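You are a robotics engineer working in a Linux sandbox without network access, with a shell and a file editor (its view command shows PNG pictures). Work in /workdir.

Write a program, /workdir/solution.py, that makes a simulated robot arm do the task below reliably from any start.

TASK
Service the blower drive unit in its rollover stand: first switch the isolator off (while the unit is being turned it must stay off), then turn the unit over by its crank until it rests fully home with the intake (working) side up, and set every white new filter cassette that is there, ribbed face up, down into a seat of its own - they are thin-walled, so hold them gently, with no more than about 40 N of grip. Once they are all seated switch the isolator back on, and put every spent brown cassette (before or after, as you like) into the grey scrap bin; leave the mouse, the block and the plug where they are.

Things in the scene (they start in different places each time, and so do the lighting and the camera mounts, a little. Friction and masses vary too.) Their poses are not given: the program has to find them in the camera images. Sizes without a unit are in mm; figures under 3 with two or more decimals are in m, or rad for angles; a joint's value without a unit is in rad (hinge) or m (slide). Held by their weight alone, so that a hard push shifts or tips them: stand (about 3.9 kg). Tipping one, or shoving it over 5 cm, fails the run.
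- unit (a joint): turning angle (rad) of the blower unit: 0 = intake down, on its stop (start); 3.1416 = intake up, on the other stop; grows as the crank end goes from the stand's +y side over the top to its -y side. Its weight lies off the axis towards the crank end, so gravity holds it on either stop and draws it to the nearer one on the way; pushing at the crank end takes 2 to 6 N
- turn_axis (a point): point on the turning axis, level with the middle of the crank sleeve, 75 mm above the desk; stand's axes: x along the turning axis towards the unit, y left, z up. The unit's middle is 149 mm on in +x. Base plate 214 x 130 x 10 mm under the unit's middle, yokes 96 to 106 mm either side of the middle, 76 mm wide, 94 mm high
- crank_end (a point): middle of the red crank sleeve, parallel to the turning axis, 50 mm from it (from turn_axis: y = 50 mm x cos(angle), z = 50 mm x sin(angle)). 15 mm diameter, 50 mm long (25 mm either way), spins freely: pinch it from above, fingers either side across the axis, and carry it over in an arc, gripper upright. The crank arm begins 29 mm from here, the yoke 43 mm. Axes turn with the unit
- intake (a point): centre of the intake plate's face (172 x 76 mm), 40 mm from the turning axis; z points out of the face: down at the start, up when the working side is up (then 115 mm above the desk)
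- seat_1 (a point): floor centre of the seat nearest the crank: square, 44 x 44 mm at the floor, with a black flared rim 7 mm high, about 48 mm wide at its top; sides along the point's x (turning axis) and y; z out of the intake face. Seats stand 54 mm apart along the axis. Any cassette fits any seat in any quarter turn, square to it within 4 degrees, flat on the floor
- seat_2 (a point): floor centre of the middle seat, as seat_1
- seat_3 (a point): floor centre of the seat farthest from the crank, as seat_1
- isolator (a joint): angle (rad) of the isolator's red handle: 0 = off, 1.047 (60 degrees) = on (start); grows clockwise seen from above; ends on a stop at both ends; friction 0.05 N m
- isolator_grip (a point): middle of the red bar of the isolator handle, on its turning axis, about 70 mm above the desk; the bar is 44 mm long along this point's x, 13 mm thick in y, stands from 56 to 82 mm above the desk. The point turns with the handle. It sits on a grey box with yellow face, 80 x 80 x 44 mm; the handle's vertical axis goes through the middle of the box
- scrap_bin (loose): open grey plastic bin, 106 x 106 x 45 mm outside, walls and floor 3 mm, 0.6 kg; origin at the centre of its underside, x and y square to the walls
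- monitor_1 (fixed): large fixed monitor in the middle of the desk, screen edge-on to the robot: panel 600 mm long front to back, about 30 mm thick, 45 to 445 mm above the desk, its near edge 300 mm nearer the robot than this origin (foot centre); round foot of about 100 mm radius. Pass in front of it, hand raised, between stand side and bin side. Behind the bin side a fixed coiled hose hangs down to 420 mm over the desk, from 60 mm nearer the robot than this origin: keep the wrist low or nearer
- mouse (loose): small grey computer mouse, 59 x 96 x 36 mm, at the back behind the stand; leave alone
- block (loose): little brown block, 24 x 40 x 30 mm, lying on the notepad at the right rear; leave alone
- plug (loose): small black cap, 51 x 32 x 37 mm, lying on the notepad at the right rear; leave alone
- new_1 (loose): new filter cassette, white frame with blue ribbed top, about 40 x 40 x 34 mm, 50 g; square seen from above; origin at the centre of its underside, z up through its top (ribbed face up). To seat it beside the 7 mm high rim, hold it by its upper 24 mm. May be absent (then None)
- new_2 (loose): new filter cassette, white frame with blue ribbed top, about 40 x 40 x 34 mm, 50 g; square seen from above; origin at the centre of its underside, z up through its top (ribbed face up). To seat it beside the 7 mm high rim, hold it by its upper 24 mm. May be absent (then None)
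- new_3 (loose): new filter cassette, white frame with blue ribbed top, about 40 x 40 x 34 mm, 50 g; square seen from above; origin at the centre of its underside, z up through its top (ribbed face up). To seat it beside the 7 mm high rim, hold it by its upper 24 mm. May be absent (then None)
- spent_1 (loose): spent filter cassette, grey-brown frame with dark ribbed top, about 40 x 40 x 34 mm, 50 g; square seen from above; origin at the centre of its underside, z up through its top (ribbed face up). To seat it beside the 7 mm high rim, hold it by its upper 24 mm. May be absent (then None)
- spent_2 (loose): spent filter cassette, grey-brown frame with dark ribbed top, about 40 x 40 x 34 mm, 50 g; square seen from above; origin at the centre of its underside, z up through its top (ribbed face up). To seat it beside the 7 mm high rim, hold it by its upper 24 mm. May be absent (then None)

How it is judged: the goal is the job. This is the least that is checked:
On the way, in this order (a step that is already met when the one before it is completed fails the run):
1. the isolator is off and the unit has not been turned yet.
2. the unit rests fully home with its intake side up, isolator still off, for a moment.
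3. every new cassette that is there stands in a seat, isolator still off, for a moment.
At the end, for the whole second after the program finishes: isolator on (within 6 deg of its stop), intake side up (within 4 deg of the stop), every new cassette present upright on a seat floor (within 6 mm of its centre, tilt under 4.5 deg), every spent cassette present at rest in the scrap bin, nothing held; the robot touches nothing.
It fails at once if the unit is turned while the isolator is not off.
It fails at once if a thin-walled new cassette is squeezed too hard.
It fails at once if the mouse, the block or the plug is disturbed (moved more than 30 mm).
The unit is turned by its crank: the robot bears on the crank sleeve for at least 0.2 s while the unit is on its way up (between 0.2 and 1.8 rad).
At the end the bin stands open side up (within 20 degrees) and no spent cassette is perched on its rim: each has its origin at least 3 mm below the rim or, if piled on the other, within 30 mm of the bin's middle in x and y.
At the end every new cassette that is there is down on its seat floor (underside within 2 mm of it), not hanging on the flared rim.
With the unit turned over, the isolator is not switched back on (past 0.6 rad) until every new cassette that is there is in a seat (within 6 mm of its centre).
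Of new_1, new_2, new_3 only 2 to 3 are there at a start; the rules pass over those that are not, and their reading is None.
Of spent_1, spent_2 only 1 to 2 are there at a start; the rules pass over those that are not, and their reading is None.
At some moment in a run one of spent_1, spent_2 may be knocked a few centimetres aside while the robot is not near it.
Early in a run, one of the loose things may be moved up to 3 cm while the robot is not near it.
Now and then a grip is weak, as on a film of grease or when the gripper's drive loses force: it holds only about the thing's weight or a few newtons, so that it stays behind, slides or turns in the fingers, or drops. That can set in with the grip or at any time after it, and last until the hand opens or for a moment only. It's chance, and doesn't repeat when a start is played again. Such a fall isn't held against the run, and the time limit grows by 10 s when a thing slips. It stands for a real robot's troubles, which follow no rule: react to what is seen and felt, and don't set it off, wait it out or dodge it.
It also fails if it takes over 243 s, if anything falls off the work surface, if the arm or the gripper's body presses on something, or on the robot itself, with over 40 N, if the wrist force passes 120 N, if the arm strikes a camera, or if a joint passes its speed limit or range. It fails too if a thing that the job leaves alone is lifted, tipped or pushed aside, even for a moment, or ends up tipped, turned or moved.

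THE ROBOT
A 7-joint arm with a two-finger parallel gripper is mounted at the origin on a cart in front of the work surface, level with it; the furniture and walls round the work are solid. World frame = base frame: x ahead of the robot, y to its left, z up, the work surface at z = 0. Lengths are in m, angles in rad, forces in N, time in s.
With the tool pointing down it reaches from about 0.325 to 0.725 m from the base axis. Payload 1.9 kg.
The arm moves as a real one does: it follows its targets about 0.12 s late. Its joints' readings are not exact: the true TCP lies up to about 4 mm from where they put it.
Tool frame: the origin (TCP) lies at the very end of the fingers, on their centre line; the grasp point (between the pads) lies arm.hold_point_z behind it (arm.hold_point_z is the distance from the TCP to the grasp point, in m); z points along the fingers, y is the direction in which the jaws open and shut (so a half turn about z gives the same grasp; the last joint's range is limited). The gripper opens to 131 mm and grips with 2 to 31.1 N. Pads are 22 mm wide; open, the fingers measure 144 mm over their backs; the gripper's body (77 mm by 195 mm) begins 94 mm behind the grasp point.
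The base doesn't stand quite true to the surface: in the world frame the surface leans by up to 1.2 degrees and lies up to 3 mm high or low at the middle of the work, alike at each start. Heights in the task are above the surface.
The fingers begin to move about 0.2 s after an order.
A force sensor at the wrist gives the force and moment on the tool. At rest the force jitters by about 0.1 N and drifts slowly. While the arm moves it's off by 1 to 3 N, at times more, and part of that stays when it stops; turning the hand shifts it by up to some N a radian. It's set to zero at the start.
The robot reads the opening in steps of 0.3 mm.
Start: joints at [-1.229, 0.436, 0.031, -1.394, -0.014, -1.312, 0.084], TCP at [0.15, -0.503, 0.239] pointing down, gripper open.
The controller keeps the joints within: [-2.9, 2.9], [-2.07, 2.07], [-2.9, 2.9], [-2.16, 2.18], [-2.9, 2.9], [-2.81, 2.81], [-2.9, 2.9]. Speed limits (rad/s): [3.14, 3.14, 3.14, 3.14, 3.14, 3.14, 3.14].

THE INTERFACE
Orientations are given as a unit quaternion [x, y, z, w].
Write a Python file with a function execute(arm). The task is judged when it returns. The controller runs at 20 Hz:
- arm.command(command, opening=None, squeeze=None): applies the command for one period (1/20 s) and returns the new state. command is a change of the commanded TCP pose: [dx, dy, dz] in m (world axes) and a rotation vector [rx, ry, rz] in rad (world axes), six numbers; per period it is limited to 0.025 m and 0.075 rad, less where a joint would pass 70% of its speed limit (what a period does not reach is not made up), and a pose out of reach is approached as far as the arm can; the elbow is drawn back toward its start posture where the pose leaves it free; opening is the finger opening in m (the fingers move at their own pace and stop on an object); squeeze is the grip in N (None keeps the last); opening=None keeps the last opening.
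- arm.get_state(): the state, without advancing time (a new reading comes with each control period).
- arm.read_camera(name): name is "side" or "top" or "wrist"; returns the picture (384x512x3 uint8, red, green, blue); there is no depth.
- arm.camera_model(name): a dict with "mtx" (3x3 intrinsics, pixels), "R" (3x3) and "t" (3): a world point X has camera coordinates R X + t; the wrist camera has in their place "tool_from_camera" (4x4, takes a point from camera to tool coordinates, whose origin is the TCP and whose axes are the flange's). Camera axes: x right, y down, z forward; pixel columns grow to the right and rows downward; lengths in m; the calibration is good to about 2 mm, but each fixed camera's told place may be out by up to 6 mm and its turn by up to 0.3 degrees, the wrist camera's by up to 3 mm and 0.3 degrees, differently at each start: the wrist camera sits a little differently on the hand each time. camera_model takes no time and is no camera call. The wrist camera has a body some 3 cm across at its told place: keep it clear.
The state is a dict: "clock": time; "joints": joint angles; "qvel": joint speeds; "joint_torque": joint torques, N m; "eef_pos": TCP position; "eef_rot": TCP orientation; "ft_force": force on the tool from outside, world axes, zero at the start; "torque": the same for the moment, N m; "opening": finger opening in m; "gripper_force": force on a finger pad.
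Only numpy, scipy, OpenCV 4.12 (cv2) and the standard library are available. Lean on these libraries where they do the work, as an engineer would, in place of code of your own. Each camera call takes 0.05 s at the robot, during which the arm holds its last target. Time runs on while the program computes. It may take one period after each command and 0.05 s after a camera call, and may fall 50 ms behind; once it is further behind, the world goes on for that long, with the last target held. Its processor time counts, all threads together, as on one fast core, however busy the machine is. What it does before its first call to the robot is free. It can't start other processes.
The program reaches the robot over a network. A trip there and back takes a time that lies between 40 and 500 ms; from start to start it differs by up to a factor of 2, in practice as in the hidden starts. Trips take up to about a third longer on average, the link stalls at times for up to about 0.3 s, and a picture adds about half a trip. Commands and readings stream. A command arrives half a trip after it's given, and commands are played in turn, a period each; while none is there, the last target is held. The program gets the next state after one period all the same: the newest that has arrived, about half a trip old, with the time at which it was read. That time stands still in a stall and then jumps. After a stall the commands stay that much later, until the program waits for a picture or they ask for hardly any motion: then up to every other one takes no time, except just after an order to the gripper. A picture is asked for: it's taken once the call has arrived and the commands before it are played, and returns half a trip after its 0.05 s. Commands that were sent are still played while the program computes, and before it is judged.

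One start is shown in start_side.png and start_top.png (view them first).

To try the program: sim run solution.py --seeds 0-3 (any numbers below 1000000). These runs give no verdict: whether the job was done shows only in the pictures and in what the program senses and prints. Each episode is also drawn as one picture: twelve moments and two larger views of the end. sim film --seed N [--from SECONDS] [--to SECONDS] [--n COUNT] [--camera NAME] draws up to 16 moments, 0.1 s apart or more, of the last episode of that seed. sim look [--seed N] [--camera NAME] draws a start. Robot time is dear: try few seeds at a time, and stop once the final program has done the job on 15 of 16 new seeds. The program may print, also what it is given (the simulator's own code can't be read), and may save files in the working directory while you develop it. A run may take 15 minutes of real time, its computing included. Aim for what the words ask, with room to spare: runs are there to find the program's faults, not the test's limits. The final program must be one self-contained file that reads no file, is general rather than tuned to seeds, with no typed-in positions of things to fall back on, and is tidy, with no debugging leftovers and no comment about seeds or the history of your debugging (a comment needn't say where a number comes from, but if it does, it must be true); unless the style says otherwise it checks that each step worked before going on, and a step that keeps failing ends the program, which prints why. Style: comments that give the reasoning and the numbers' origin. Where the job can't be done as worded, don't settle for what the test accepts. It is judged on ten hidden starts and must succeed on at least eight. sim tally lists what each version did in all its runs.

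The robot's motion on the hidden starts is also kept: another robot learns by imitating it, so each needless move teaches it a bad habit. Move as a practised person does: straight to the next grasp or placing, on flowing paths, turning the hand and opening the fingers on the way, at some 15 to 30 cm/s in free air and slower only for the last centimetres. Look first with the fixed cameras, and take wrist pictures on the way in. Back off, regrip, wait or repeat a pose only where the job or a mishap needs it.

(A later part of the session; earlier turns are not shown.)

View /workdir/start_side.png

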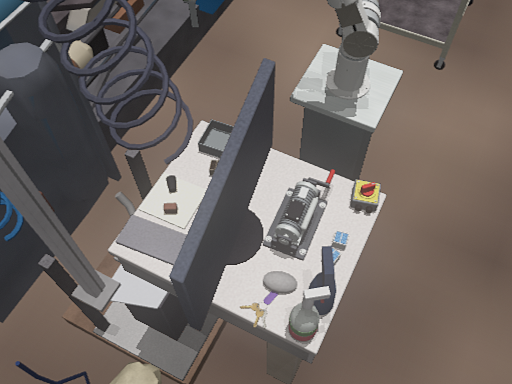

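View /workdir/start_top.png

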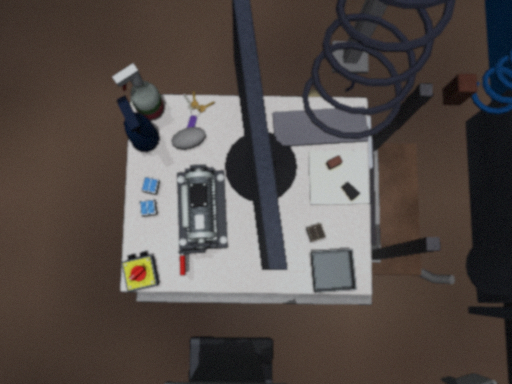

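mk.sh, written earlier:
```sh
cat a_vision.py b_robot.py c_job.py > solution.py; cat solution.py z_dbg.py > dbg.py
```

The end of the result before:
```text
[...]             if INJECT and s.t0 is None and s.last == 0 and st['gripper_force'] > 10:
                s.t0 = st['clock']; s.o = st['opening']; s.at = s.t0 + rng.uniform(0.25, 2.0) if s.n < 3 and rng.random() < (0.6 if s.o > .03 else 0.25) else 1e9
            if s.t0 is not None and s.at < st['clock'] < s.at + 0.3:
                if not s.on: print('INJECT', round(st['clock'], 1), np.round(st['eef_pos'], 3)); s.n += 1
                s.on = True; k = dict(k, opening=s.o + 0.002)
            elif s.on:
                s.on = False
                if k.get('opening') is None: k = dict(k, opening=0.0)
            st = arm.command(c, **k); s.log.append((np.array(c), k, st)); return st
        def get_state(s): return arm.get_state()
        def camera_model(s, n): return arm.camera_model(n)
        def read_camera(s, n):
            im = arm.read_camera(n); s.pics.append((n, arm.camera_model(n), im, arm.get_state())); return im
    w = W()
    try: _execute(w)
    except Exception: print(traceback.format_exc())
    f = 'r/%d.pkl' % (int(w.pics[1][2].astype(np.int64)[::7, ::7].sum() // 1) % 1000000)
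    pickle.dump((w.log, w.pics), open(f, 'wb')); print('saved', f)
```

```bash
cd /workdir && cat a_vision.py
```

```bash
cd /workdir && cat b_robot.py; cat mk.sh z_dbg.py ed.py
```

```bash
cd /workdir && cat c_job.py
```

```text
"""Service the blower drive unit.

Order of work: isolator off, crank the unit over, seat the new cassettes, isolator on,
spent cassettes into the bin.

The top camera (about 3 mm a pixel, up to 1 cm out) gives the layout. Each thing is then
measured to about 1 mm by the wrist camera on the way in, by fitting its known outline to
the picture's edges. Every step is checked by sight or feel, and is tried again if it failed.

Units are m, rad, N and s. A pose is [x, y, z, yaw, pitch, roll]. For the hand, yaw is the
direction of its camera side (the jaws close across it), pitch leans its top towards the
camera side and roll leans it to the right; all zero is fingers down, camera facing +x.
"""
from collections import namedtuple
from functools import lru_cache
from itertools import product

import cv2
import numpy as np
from scipy.ndimage import map_coordinates
from scipy.optimize import least_squares, linear_sum_assignment
from scipy.spatial.distance import cdist
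from scipy.spatial.transform import Rotation

cv2.setNumThreads(1)
DEG = np.pi / 180
QUARTER = np.pi / 2
UP = np.array([0.0, 0.0, 1.0])

# Sizes from the task description.
CASSETTE_W, CASSETTE_H = 0.040, 0.034
ISOLATOR_H, HANDLE_TOP, HANDLE_TRAVEL = 0.044, 0.082, 60 * DEG
AXIS_H, CRANK_R, CRANK_TO_MIDDLE = 0.075, 0.050, 0.149
SLEEVE_D, SLEEVE_L = 0.015, 0.050
INTAKE_H, RIM_H, SEAT_PITCH = 0.115, 0.007, 0.054
BIN_W, BIN_H, BIN_WALL = 0.106, 0.045, 0.003
MONITOR_L, MONITOR_W, MONITOR_LOW, MONITOR_TOP = 0.600, 0.030, 0.045, 0.445

# Sizes the description leaves out, measured in wrist pictures.
YELLOW_W = 0.070      # isolator's yellow face
BLUE_W = 0.0337       # blue ribs inside a new cassette's white frame
BLUE_DEPTH = 0.001    # of the ribs below the frame's top
RIM_OUTER_W = 0.0514  # over the outer top edges of a seat's rim
PAD_X, PAD_Y, PAD_Z = (-0.0094, 0.0094), (0.0, 0.0022), (-0.0044, -0.0647)  # a pad's red layer


class StepFailed(Exception):
    """A step cannot be completed; the message says why."""


# ------------------------------------------------------------------ geometry

def desk_z(p):
    """Height of the desk under p, as the arm reads it.

    The base stands out of true alike at each start. This plane was found by touching the
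    desk with the fingertips at five places, which it fits to 0.3 mm.
    """
    return -0.0014 + 0.021 * (p[0] - 0.55) + 0.0054 * p[1]


def height_of(p):
    return p[2] - desk_z(p)


def pose_at(p, height, yaw=0.0, pitch=0.0, roll=0.0):
    """The pose `height` above the desk at p."""
    return np.array([p[0], p[1], desk_z(p) + height, yaw, pitch, roll])


def raised(pose, height):
    """The same pose, but `height` above the desk."""
    return pose_at(pose, height, *pose[3:])


def shifted(pose, ahead, left=0.0):
    """The pose moved along the desk in its own axes."""
    c, s = np.cos(pose[3]), np.sin(pose[3])
    p = pose[:2] + [c * ahead - s * left, s * ahead + c * left]
    return pose_at(p, height_of(pose), *pose[3:])


def apart(a, b):
    """Distance seen from above."""
    return np.hypot(a[0] - b[0], a[1] - b[1])


def nearest_turn(angle, to=0.0, period=QUARTER):
    """The equivalent of `angle` that lies nearest `to`."""
    return to + (angle - to + period / 2) % period - period / 2


def axes(pose):
    """Rotation matrix of a thing at `pose`."""
    return Rotation.from_euler("ZXY", [pose[3], pose[5], pose[4]]).as_matrix()


def hand_axes(pose):
    """Rotation matrix of the tool, whose z points down along the fingers."""
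    return axes(pose) * [1, -1, -1]


def pose_of(position, matrix):
    """Pose of a thing with the given position and rotation matrix."""
    yaw, roll, pitch = Rotation.from_matrix(matrix).as_euler("ZXY")
    return np.r_[position, yaw, pitch, roll]


def corners(length, width, heights=(0.0,)):
    """Corners of a centred rectangle at each of the heights."""
    return np.array(list(product((-length / 2, length / 2), (-width / 2, width / 2), heights)))


# ------------------------------------------------------------------ pictures

Blob = namedtuple("Blob", "pose length width")


class View:
    """A picture together with the place it was taken from."""

    def __init__(self, image, intrinsics, rotation, centre, tint=None):
        self.rgb = image.astype(np.float32)
        self.intrinsics = np.asarray(intrinsics)
        self.rotation = rotation  # camera axes in the world
        self.centre = centre
        # The lit desk is the largest pale surface in view. Scaling it to (1, 1, 1) takes out
        # the light's tint and strength; hue then survives shadows too. Close to the cream
        # notepad that would go wrong, so the tint may be given from an earlier picture.
        thinned = self.rgb[::4, ::4]
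        paleness = thinned.min(axis=2)
        desk = np.median(thinned[paleness >= np.percentile(paleness, 88)], axis=0)
        self.tint = desk / desk.mean() if tint is None else tint
        self.balanced = cv2.GaussianBlur(self.rgb, (0, 0), 0.7) / (self.tint * desk.mean())
        self.hue, self.sat, self.val = cv2.split(cv2.cvtColor(self.balanced, cv2.COLOR_RGB2HSV))

    def project(self, points):
        p = (points - self.centre) @ self.rotation @ self.intrinsics.T
        return p[..., :2] / p[..., 2:]

    def locate(self, pixels, height):
        """World points of pixels that lie `height` above the desk."""
        rays = np.c_[pixels, np.ones(len(pixels))] @ np.linalg.inv(self.intrinsics).T
        rays = rays @ self.rotation.T
        gap = self.centre[2] - desk_z(self.centre) - height
        closing = desk_z(rays.T) - desk_z((0, 0)) - rays[:, 2]
        return self.centre + rays * (gap / closing)[:, None]

    def sample(self, plane, points):
        """Values of an image plane at world points."""
        return sample(plane, self.project(points))

    def hue_near(self, hue, spread):
        """Mask of the pixels within `spread` degrees of a hue, leaving out the nearly black."""
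        return (np.abs((self.hue - hue + 180) % 360 - 180) < spread) & (self.val > 0.1)

    def blobs(self, score, levels, height, length, width, bridge=0.0, shrink=0.0):
        """Patches of the given length and width ranges, `height` above the desk.

        No one threshold suits both haze and deep shadow, so `score` is cut at each of the
        levels, and a patch counts at the first level where it has the right size. Gaps up to
        `bridge` wide are closed. Patches are measured after shrinking them by `shrink`,
        which parts those that touch and removes strands.
        """
        scale = self.intrinsics[0, 0] / (self.centre[2] - height)  # pixels per metre
        closer, eroder = (cv2.getStructuringElement(cv2.MORPH_ELLIPSE, (round(size * scale) | 1,) * 2)
                          for size in (bridge, shrink))
        found = []
        for level in levels:
            mask = cv2.morphologyEx((score > level).astype(np.uint8), cv2.MORPH_CLOSE, closer)
            mask = cv2.erode(mask, eroder)
            for contour in cv2.findContours(mask, cv2.RETR_LIST, cv2.CHAIN_APPROX_SIMPLE)[0]:
                # Outer boundaries run anticlockwise in the picture, those of holes clockwise.
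                area = -cv2.contourArea(contour, oriented=True) / scale ** 2
                if area < 0.4 * (length[0] - shrink) * (width[0] - shrink):
                    continue
                points = self.locate(contour[:, 0], height)[:, :2]
                centre, (a, b), angle = cv2.minAreaRect(points.astype(np.float32))
                yaw = nearest_turn(angle * DEG + (QUARTER if b > a else 0), period=np.pi)
                blob = Blob(pose_at(centre, height, yaw), max(a, b) + shrink, min(a, b) + shrink)
                if (length[0] < blob.length < length[1] and width[0] < blob.width < width[1]
                        and all(apart(centre, old.pose) > 0.7 * old.width for old in found)):
                    found.append(blob)
        return found

    def colour(self, pose, size):
        """Mean hue, saturation and value of a square patch at `pose`."""
        grid = np.array(list(product(*[np.linspace(-size / 2, size / 2, 9)] * 2, [0.0])))
        points = pose[:3] + grid @ axes(pose).T
        rgb = [self.sample(self.balanced[..., k], points).mean() for k in range(3)]
        return cv2.cvtColor(np.float32([[rgb]]), cv2.COLOR_RGB2HSV)[0, 0]


def sample(plane, pixels):
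    return map_coordinates(plane, [pixels[..., 1], pixels[..., 0]], order=1, mode="nearest")


def outline_edges(pixels, score, reach):
    """Search across the convex outline of `pixels` for where `score` drops most, outwards.

    Returns, for each clear edge point, the two corners of its side and its place in the
    picture, and then the number of places that were searched.
    """
    hull = cv2.convexHull(pixels.astype(np.float32), returnPoints=False).ravel()
    spots = []
    for i, j in zip(hull, np.roll(hull, -1)):
        count = min(int(np.linalg.norm(pixels[j] - pixels[i]) / 1.5), 30)
        spots += [(i, j, t) for t in (np.arange(count) + 1) / (count + 1)]
    first, second, along = np.array(spots).T
    first, second = first.astype(int), second.astype(int)
    side = pixels[second] - pixels[first]
    base = pixels[first] + along[:, None] * side
    outward = side[:, ::-1] * [1, -1] / np.linalg.norm(side, axis=1, keepdims=True)
    steps = np.arange(-reach - 2, reach + 2.01, 0.5)
    profile = sample(score, base[:, None] + steps[:, None] * outward[:, None])
    drop, steps = np.maximum(profile[:, :-2] - profile[:, 2:], 0), steps[1:-1]
    peak = drop[:, 2:-2].argmax(axis=1)[:, None] + np.arange(5)
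    weight = np.take_along_axis(drop, peak, axis=1) + 1e-6
    offset = (weight * steps[peak]).sum(axis=1) / weight.sum(axis=1)
    in_picture = np.all((base > 2) & (base < np.array(score.shape[::-1]) - 3), axis=1)
    # An edge in shadow keeps about a third of the contrast of a lit one.
    clear = in_picture & (weight[:, 2] > 0.22 * np.percentile(weight[:, 2], 80))
    found = base + offset[:, None] * outward
    return first[clear], second[clear], found[clear], len(base)


def fit_outline(view, score, shapes, guess, slack, reaches=(4, 2)):
    """Fit the pose of convex shapes (corner lists) so that they follow the edges in `score`.

    `slack` says how far each pose number may be from the guess (0: fixed). Returns the pose
    and the share of the outline that lies within a pixel of an edge.
    """
    guess, slack = np.asarray(guess, float), np.asarray(slack, float)
    free = np.flatnonzero(slack)

    def pose_for(x):
        pose = guess.copy()
        pose[free] += x * slack[free]
        return pose

    def outlines(x):
        pose = pose_for(x)
        return [view.project(pose[:3] + shape @ axes(pose).T) for shape in shapes]

    def misfit(x, edges):
        errors = []
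        for pixels, (first, second, found, _) in zip(outlines(x), edges):
            side, to = pixels[second] - pixels[first], found - pixels[first]
            errors.append((side[:, 0] * to[:, 1] - side[:, 1] * to[:, 0])
                          / np.linalg.norm(side, axis=1))
        return np.concatenate(errors + [0.5 * x])

    x = np.zeros(len(free))
    for reach in reaches:
        edges = [outline_edges(pixels, score, reach) for pixels in outlines(x)]
        # The robust loss shrugs off shadows and the fingers where they cross the outline.
        fit = least_squares(misfit, x, args=(edges,), loss="cauchy", f_scale=reach / 4,
                            xtol=1e-3, ftol=1e-3, max_nfev=12)
        x = fit.x
    agreeing = np.sum(np.abs(fit.fun[:-len(free)]) < 1)
    return pose_for(x), agreeing / sum(edge[3] for edge in edges)


ON_THE_DESK = (0.01, 0.01, 0, 10 * DEG, 0, 0)  # slack for a thing whose height is known
ANY_WAY = (0.01, 0.01, 0.015, 10 * DEG, 15 * DEG, 15 * DEG)


def nearest(poses, place, within):
    """The pose nearest `place`, or None if none is that close."""
    return min((pose for pose in poses if apart(pose, place) < within),
               key=lambda pose: apart(pose, place), default=None)


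def left_of(frame, p):
    """How far p lies to the left of the line along the x axis of `frame`."""
    return np.cos(frame[3]) * (p[1] - frame[1]) - np.sin(frame[3]) * (p[0] - frame[0])


def within_reach(p):
    """Whether p lies in front of the robot and within its reach, give or take 3 cm."""
    return p[0] > 0.35 and np.hypot(p[0], p[1]) < 0.755


# ------------------------------------------------------------------ finding things

def wrist_mount_error(view, tool, tool_axes, opening):
    """How far the wrist camera sits from its told place, in tool axes.

    The two red pads are in every wrist picture, at a known place on the hand.
    """
    pad = np.array(list(product(PAD_X, PAD_Y, PAD_Z))) + [0, opening / 2, 0]
    pads = [pad * [1, side, 1] @ tool_axes.T for side in (-1, 1)]
    redness = view.rgb[..., 0] / (view.rgb[..., 1] + 10)
    pose, share = fit_outline(view, redness, pads, np.r_[tool, 0, 0, 0],
                              (0.003, 0.003, 0.003, 0, 0, 0), reaches=(9, 4, 2))
    return (tool - pose[:3]) @ tool_axes if share > 0.5 else np.zeros(3)


def find_isolator(view):
    """Pose of the isolator's yellow face, yaw pointing away from the robot, or None."""
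    yellowness = view.rgb @ np.float32([0, 1, -1])
    for blob in view.blobs(view.sat * view.hue_near(55, 16), (0.5, 0.4, 0.3), ISOLATOR_H,
                           (0.055, 0.085), (0.055, 0.085), bridge=0.006):
        guess = pose_at(blob.pose, ISOLATOR_H, nearest_turn(blob.pose[3]))
        pose, share = fit_outline(view, yellowness, [corners(YELLOW_W, YELLOW_W)], guess,
                                  ON_THE_DESK)
        if share > 0.5:
            return pose
    return None


def handle_angle(view, isolator):
    """The isolator's angle (0 = off), read from the white line on top of its red handle.

    The line points at the robot when off and 60 degrees clockwise of that when on.
    """
    angles = np.arange(-15, 76) * DEG
    heading = (isolator[3] + np.pi - angles)[:, None, None]
    out = np.linspace(0.013, 0.022, 7)[:, None]
    across = np.array([-0.0035, 0.0, 0.0035])
    x = isolator[0] + out * np.cos(heading) - across * np.sin(heading)
    y = isolator[1] + out * np.sin(heading) + across * np.cos(heading)
    points = np.stack([x, y, np.full_like(x, desk_z(isolator) + HANDLE_TOP)], axis=-1)
    whiteness = view.sample(view.rgb[..., 2] / (view.rgb[..., 0] + 10), points).mean(axis=1)
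    line = whiteness[:, 1] - whiteness[:, [0, 2]].max(axis=1)
    return angles[line.argmax()] if line.max() > 0.12 else None


def find_sleeve(view, near=None):
    """Pose of the red crank sleeve lying on either stop, or None."""
    ring = np.linspace(0, 2 * np.pi, 16, endpoint=False)
    cylinder = np.array([[end * SLEEVE_L, SLEEVE_D * np.cos(a), SLEEVE_D * np.sin(a)]
                         for end in (-1, 1) for a in ring]) / 2
    redness = view.rgb @ np.float32([1, -0.5, -0.5])
    for blob in view.blobs(view.sat * view.hue_near(358, 12), (0.6, 0.5, 0.4, 0.3), AXIS_H,
                           (0.040, 0.062), (0.008, 0.021)):
        if within_reach(blob.pose) and (near is None or apart(blob.pose, near) < 0.045):
            pose, share = fit_outline(view, redness, [cylinder], blob.pose, ON_THE_DESK)
            if share > 0.4:
                return pose
    return None


def find_intake(view, guess):
    """Pose of the middle seat's floor, from the black rims on the pale plate, or None."""
    darkness = -np.log(view.rgb.mean(axis=2) + 15)
    # The grilles' stripes would catch an edge fit, so first slide a pattern over the picture:
    # black along the rims, pale beside them, in their open corners and beyond the far seat.
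    end, edge = SEAT_PITCH + RIM_OUTER_W / 2, RIM_OUTER_W / 2
    along = (SEAT_PITCH * np.array([[-1], [0], [1]]) + [-0.019, -0.007, 0.007, 0.019]).ravel()
    across = np.linspace(-0.018, 0.018, 5)
    black = [*product(along, (0.0012 - edge, edge - 0.0012)), *product([end - 0.0012], across),
             *product((0.0012 - end, end - 0.0025), across)]
    pale = [*product(along[::2], (-edge - 0.003, edge + 0.003)),
            *product((end + 0.0015, end + 0.003), across),
            *product((-end, -SEAT_PITCH / 2, SEAT_PITCH / 2, end), (0.001 - edge, edge - 0.001))]
    moves = np.array(list(product(np.arange(-0.012, 0.0121, 0.001), np.arange(-0.008, 0.0081, 0.001), [0])))
    trials = []
    for turn in np.array([-2, -1, 0, 1, 2]) * DEG:
        pose = guess + [0, 0, 0, turn, 0, 0]
        on_black, on_pale = (
            view.sample(darkness, pose[:3] + moves[:, None] + np.c_[spots, np.full(len(spots), RIM_H)]
                        @ axes(pose).T).mean(axis=1) for spots in (black, pale))
        best = (on_black - on_pale).argmax()
        trials.append(((on_black - on_pale)[best], pose + np.r_[moves[best], 0, 0, 0]))
    contrast, pose = max(trials, key=lambda trial: trial[0])
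    rims = corners(2 * end, 2 * edge, (RIM_H,))
    pose, share = fit_outline(view, darkness, [rims], pose, (0.002, 0.002, 0, DEG, 0, 0), (2, 2))
    return pose if contrast > 0.45 and share > 0.6 else None


def is_ribs(view, pose):
    """Whether the patch at `pose` has the sky blue of a new cassette's ribs."""
    hue, sat, val = view.colour(pose, 0.024)
    return 195 < hue < 219 and sat > 0.2 and val > 0.25


def find_new(view, height=CASSETTE_H):
    """Rough poses of the new cassettes whose blue tops lie about `height` above the desk."""
    blobs = view.blobs(view.sat * view.hue_near(207, 15), (0.25, 0.35, 0.18), height,
                       (0.026, 0.045), (0.022, 0.045), bridge=0.007)  # bridges the middle bar
    return [blob.pose for blob in blobs if within_reach(blob.pose) and is_ribs(view, blob.pose)]


def fit_ribs(view, guess, slack, reaches=(4, 2)):
    """Pose of a new cassette's top, or None if its blue square is not there."""
    blueness = view.rgb @ np.float32([-1, 0, 1])
    ribs = corners(BLUE_W, BLUE_W, (-BLUE_DEPTH,))
    pose, share = fit_outline(view, blueness, [ribs], guess, slack, reaches)
    return pose if share > 0.6 and is_ribs(view, pose) else None


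def find_monitor(view):
    """Pose of the monitor's foot centre, from its long slate-blue top edge, or None."""
    blueness = view.balanced @ np.float32([-1, 0, 1])
    for blob in view.blobs(blueness, (0.05, 0.04, 0.065, 0.08, 0.1, 0.12), MONITOR_TOP,
                           (0.35, 0.65), (0.02, 0.065), shrink=0.015):
        near_end = shifted(blob.pose, -blob.length / 2)
        if within_reach(near_end):
            # Its far end is out of the picture, so the centre is reckoned from the near end.
            guess = raised(shifted(near_end, MONITOR_L / 2), 0.0)
            top = corners(MONITOR_L, MONITOR_W, (MONITOR_TOP,))
            return fit_outline(view, blueness, [top], guess, ON_THE_DESK, reaches=(5, 3, 2))[0]
    return None


def find_bottle(view, monitor):
    """Nearest point of the foot of the navy spray bottle left of the monitor, or None."""
    r, _, b = cv2.split(cv2.GaussianBlur(view.balanced, (0, 0), 1.2))
    for blob in view.blobs((b - r) / (b + 0.02) * (b < 0.55), (0.2, 0.3, 0.4, 0.12, 0.08), 0.0,
                           (0.07, 0.22), (0.055, 0.12), bridge=0.01, shrink=0.03):
        front = shifted(blob.pose, (blob.width - blob.length) / 2) - [blob.width / 2, 0, 0, 0, 0, 0]
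        if left_of(monitor, front) > 0.15 and within_reach(front * 0.85) \
                and view.colour(blob.pose, 0.04)[1] > 0.15:
            return pose_at(front, 0.0)
    return None


def brownness(view):
    """About 0.1 on a spent cassette, lit or not; near 0 on grey, cream and red things."""
    r, g, b = cv2.split(cv2.GaussianBlur(view.balanced, (0, 0), 0.8))
    brown = np.minimum(np.minimum(r - g, g - b), 5 * (g - b) - (r - g)) / (g + 0.1)
    # The ribs are so dark that pixel noise pits them; closing fills the pits.
    return cv2.morphologyEx(np.maximum(brown, 0), cv2.MORPH_CLOSE, np.ones((3, 3)))


def is_spent(view, pose):
    """Measured in pictures: a spent cassette's hue is 23 to 35 degrees, the block's about 14,
    and its saturation from 0.35 down to 0.045 in hazy shadow. Shadows on the notepad are yellower."""
    hue, sat, val = view.colour(pose, 0.028)
    return 18 < hue < 39 and sat > 0.03 and val < 0.6


def find_spent(view, monitor):
    """Rough poses of the tops of the spent cassettes, right of the monitor."""
    brown, tops = brownness(view), []
    # In hazy shadow hardly any colour is left, and darkness with a trace of it has to do.
    dark = np.where(cv2.GaussianBlur(brown, (0, 0), 1.2) > 0.005, -view.val, -1)
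    ring = np.array([[np.cos(a), np.sin(a), 0] for a in np.arange(16) * np.pi / 8]) * 0.055
    for score, levels in ((brown * (view.val < 0.75), (0.03, 0.05, 0.018)), (dark, (-0.45, -0.35))):
        # A patch takes in the sides that face the camera, so its middle is at half height.
        for blob in view.blobs(score, levels, CASSETTE_H / 2, (0.034, 0.13), (0.031, 0.08),
                               bridge=0.004, shrink=0.018):
            sides = CASSETTE_H * apart(blob.pose, view.centre) / view.centre[2]
            spare = blob.length - CASSETTE_W - sides
            if blob.width > CASSETTE_W + sides + 0.015 or spare > 0.055:
                continue
            # With a second width to spare, it is two that have been knocked together.
            for offset in (-0.021, 0.021) if spare > 0.025 else (0.0,):
                top = raised(shifted(blob.pose, offset), CASSETTE_H)
                # The floor has much the same colour, but is not ringed by desk.
                on_desk = np.mean(view.sample(brown, top[:3] + ring) > 0.03) < 0.4
                if (on_desk and within_reach(top) and left_of(monitor, top) < 0
                        and nearest(tops, top, 0.03) is None and is_spent(view, top)):
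                    tops.append(top)
    return tops


def fit_spent(view, rough):
    """Pose of a spent cassette's top from its dark brown silhouette, or None."""
    # Blurred against the pale desk, the silhouette shows about 0.7 mm inside the true one.
    body = corners(CASSETTE_W - 0.0015, CASSETTE_W - 0.0015, (-0.001, -CASSETTE_H))
    brown = brownness(view)
    typical = max(np.median(view.sample(brown, rough[:3] + body / 3)), 0.03)
    score = np.minimum(brown / typical, 0.7) - 0.7 * np.clip(view.balanced[..., 1], 0.3, 1.0)
    best, best_share = None, 0.45
    for turn in (0, 30 * DEG, -30 * DEG):
        pose, share = fit_outline(view, score, [body], rough + [0, 0, 0, turn, 0, 0],
                                  ON_THE_DESK, (7, 4, 2))
        if share > best_share and is_spent(view, pose):
            best, best_share = pose, share
        if best_share > 0.65:
            break
    return best


def find_keepsakes(view, monitor, spent):
    """Blobs of the other small dark things right of the monitor: the plug and the block."""
    return [blob for blob in view.blobs(-view.balanced[..., 1], (-0.5, -0.4, -0.3), CASSETTE_H,
                                        (0.03, 0.07), (0.016, 0.05))
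            if nearest(spent, blob.pose, 0.025) is None and left_of(monitor, blob.pose) < 0]


def find_bin(view, centre, span, step, yaws):
    """Pose of the bin's rim, searched for within `span` of `centre` on a grid of `step`.

    The grey rim may be darker or lighter than what lies beside it, as the shadows fall. So
    this looks for a square with contrast of either sign at the outer and inner edges of all
    four walls (a shadow or the desk's edge supplies only one or two), and grey inside.
    """
    light = np.log(view.rgb.mean(axis=2) + 15)
    r, g, b = cv2.split(view.balanced)
    grey = ((g > 0.1) & (g < 0.93) & (r < 1.12 * g) & (b < 1.22 * g)).astype(np.float32)
    outer, inner = round(BIN_W / 2 / step), round((BIN_W / 2 - BIN_WALL) / step)
    count = round(span / step) + outer
    ahead, left = np.mgrid[-count:count + 1, -count:count + 1].astype(np.float32) * step
    middle = slice(outer, -outer)
    best, found = 0.0, None
    for yaw in yaws:
        x = centre[0] + ahead * np.cos(yaw) - left * np.sin(yaw)
        y = centre[1] + ahead * np.sin(yaw) + left * np.cos(yaw)
        pixels = view.project(np.dstack([x, y, desk_z((x, y)) + BIN_H])).astype(np.float32)
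        plan, filled = (cv2.remap(plane, pixels, None, cv2.INTER_LINEAR) for plane in (light, grey))
        score = cv2.blur(filled, (2 * inner,) * 2) ** 2
        for axis, window in ((0, (2 * inner - 1, 1)), (1, (1, 2 * inner - 1))):
            line = cv2.blur(np.minimum(np.abs(np.gradient(plan, axis=axis)), 0.15), window)
            for side in (-1, 1):
                score = score * (np.roll(line, side * outer, axis)
                                 + np.roll(line, side * inner, axis))
        score = score[middle, middle]
        at = np.unravel_index(score.argmax(), score.shape)
        if score[at] > best:
            best = score[at]
            found = pose_at((x[middle, middle][at], y[middle, middle][at]), BIN_H, yaw)
    return found
```

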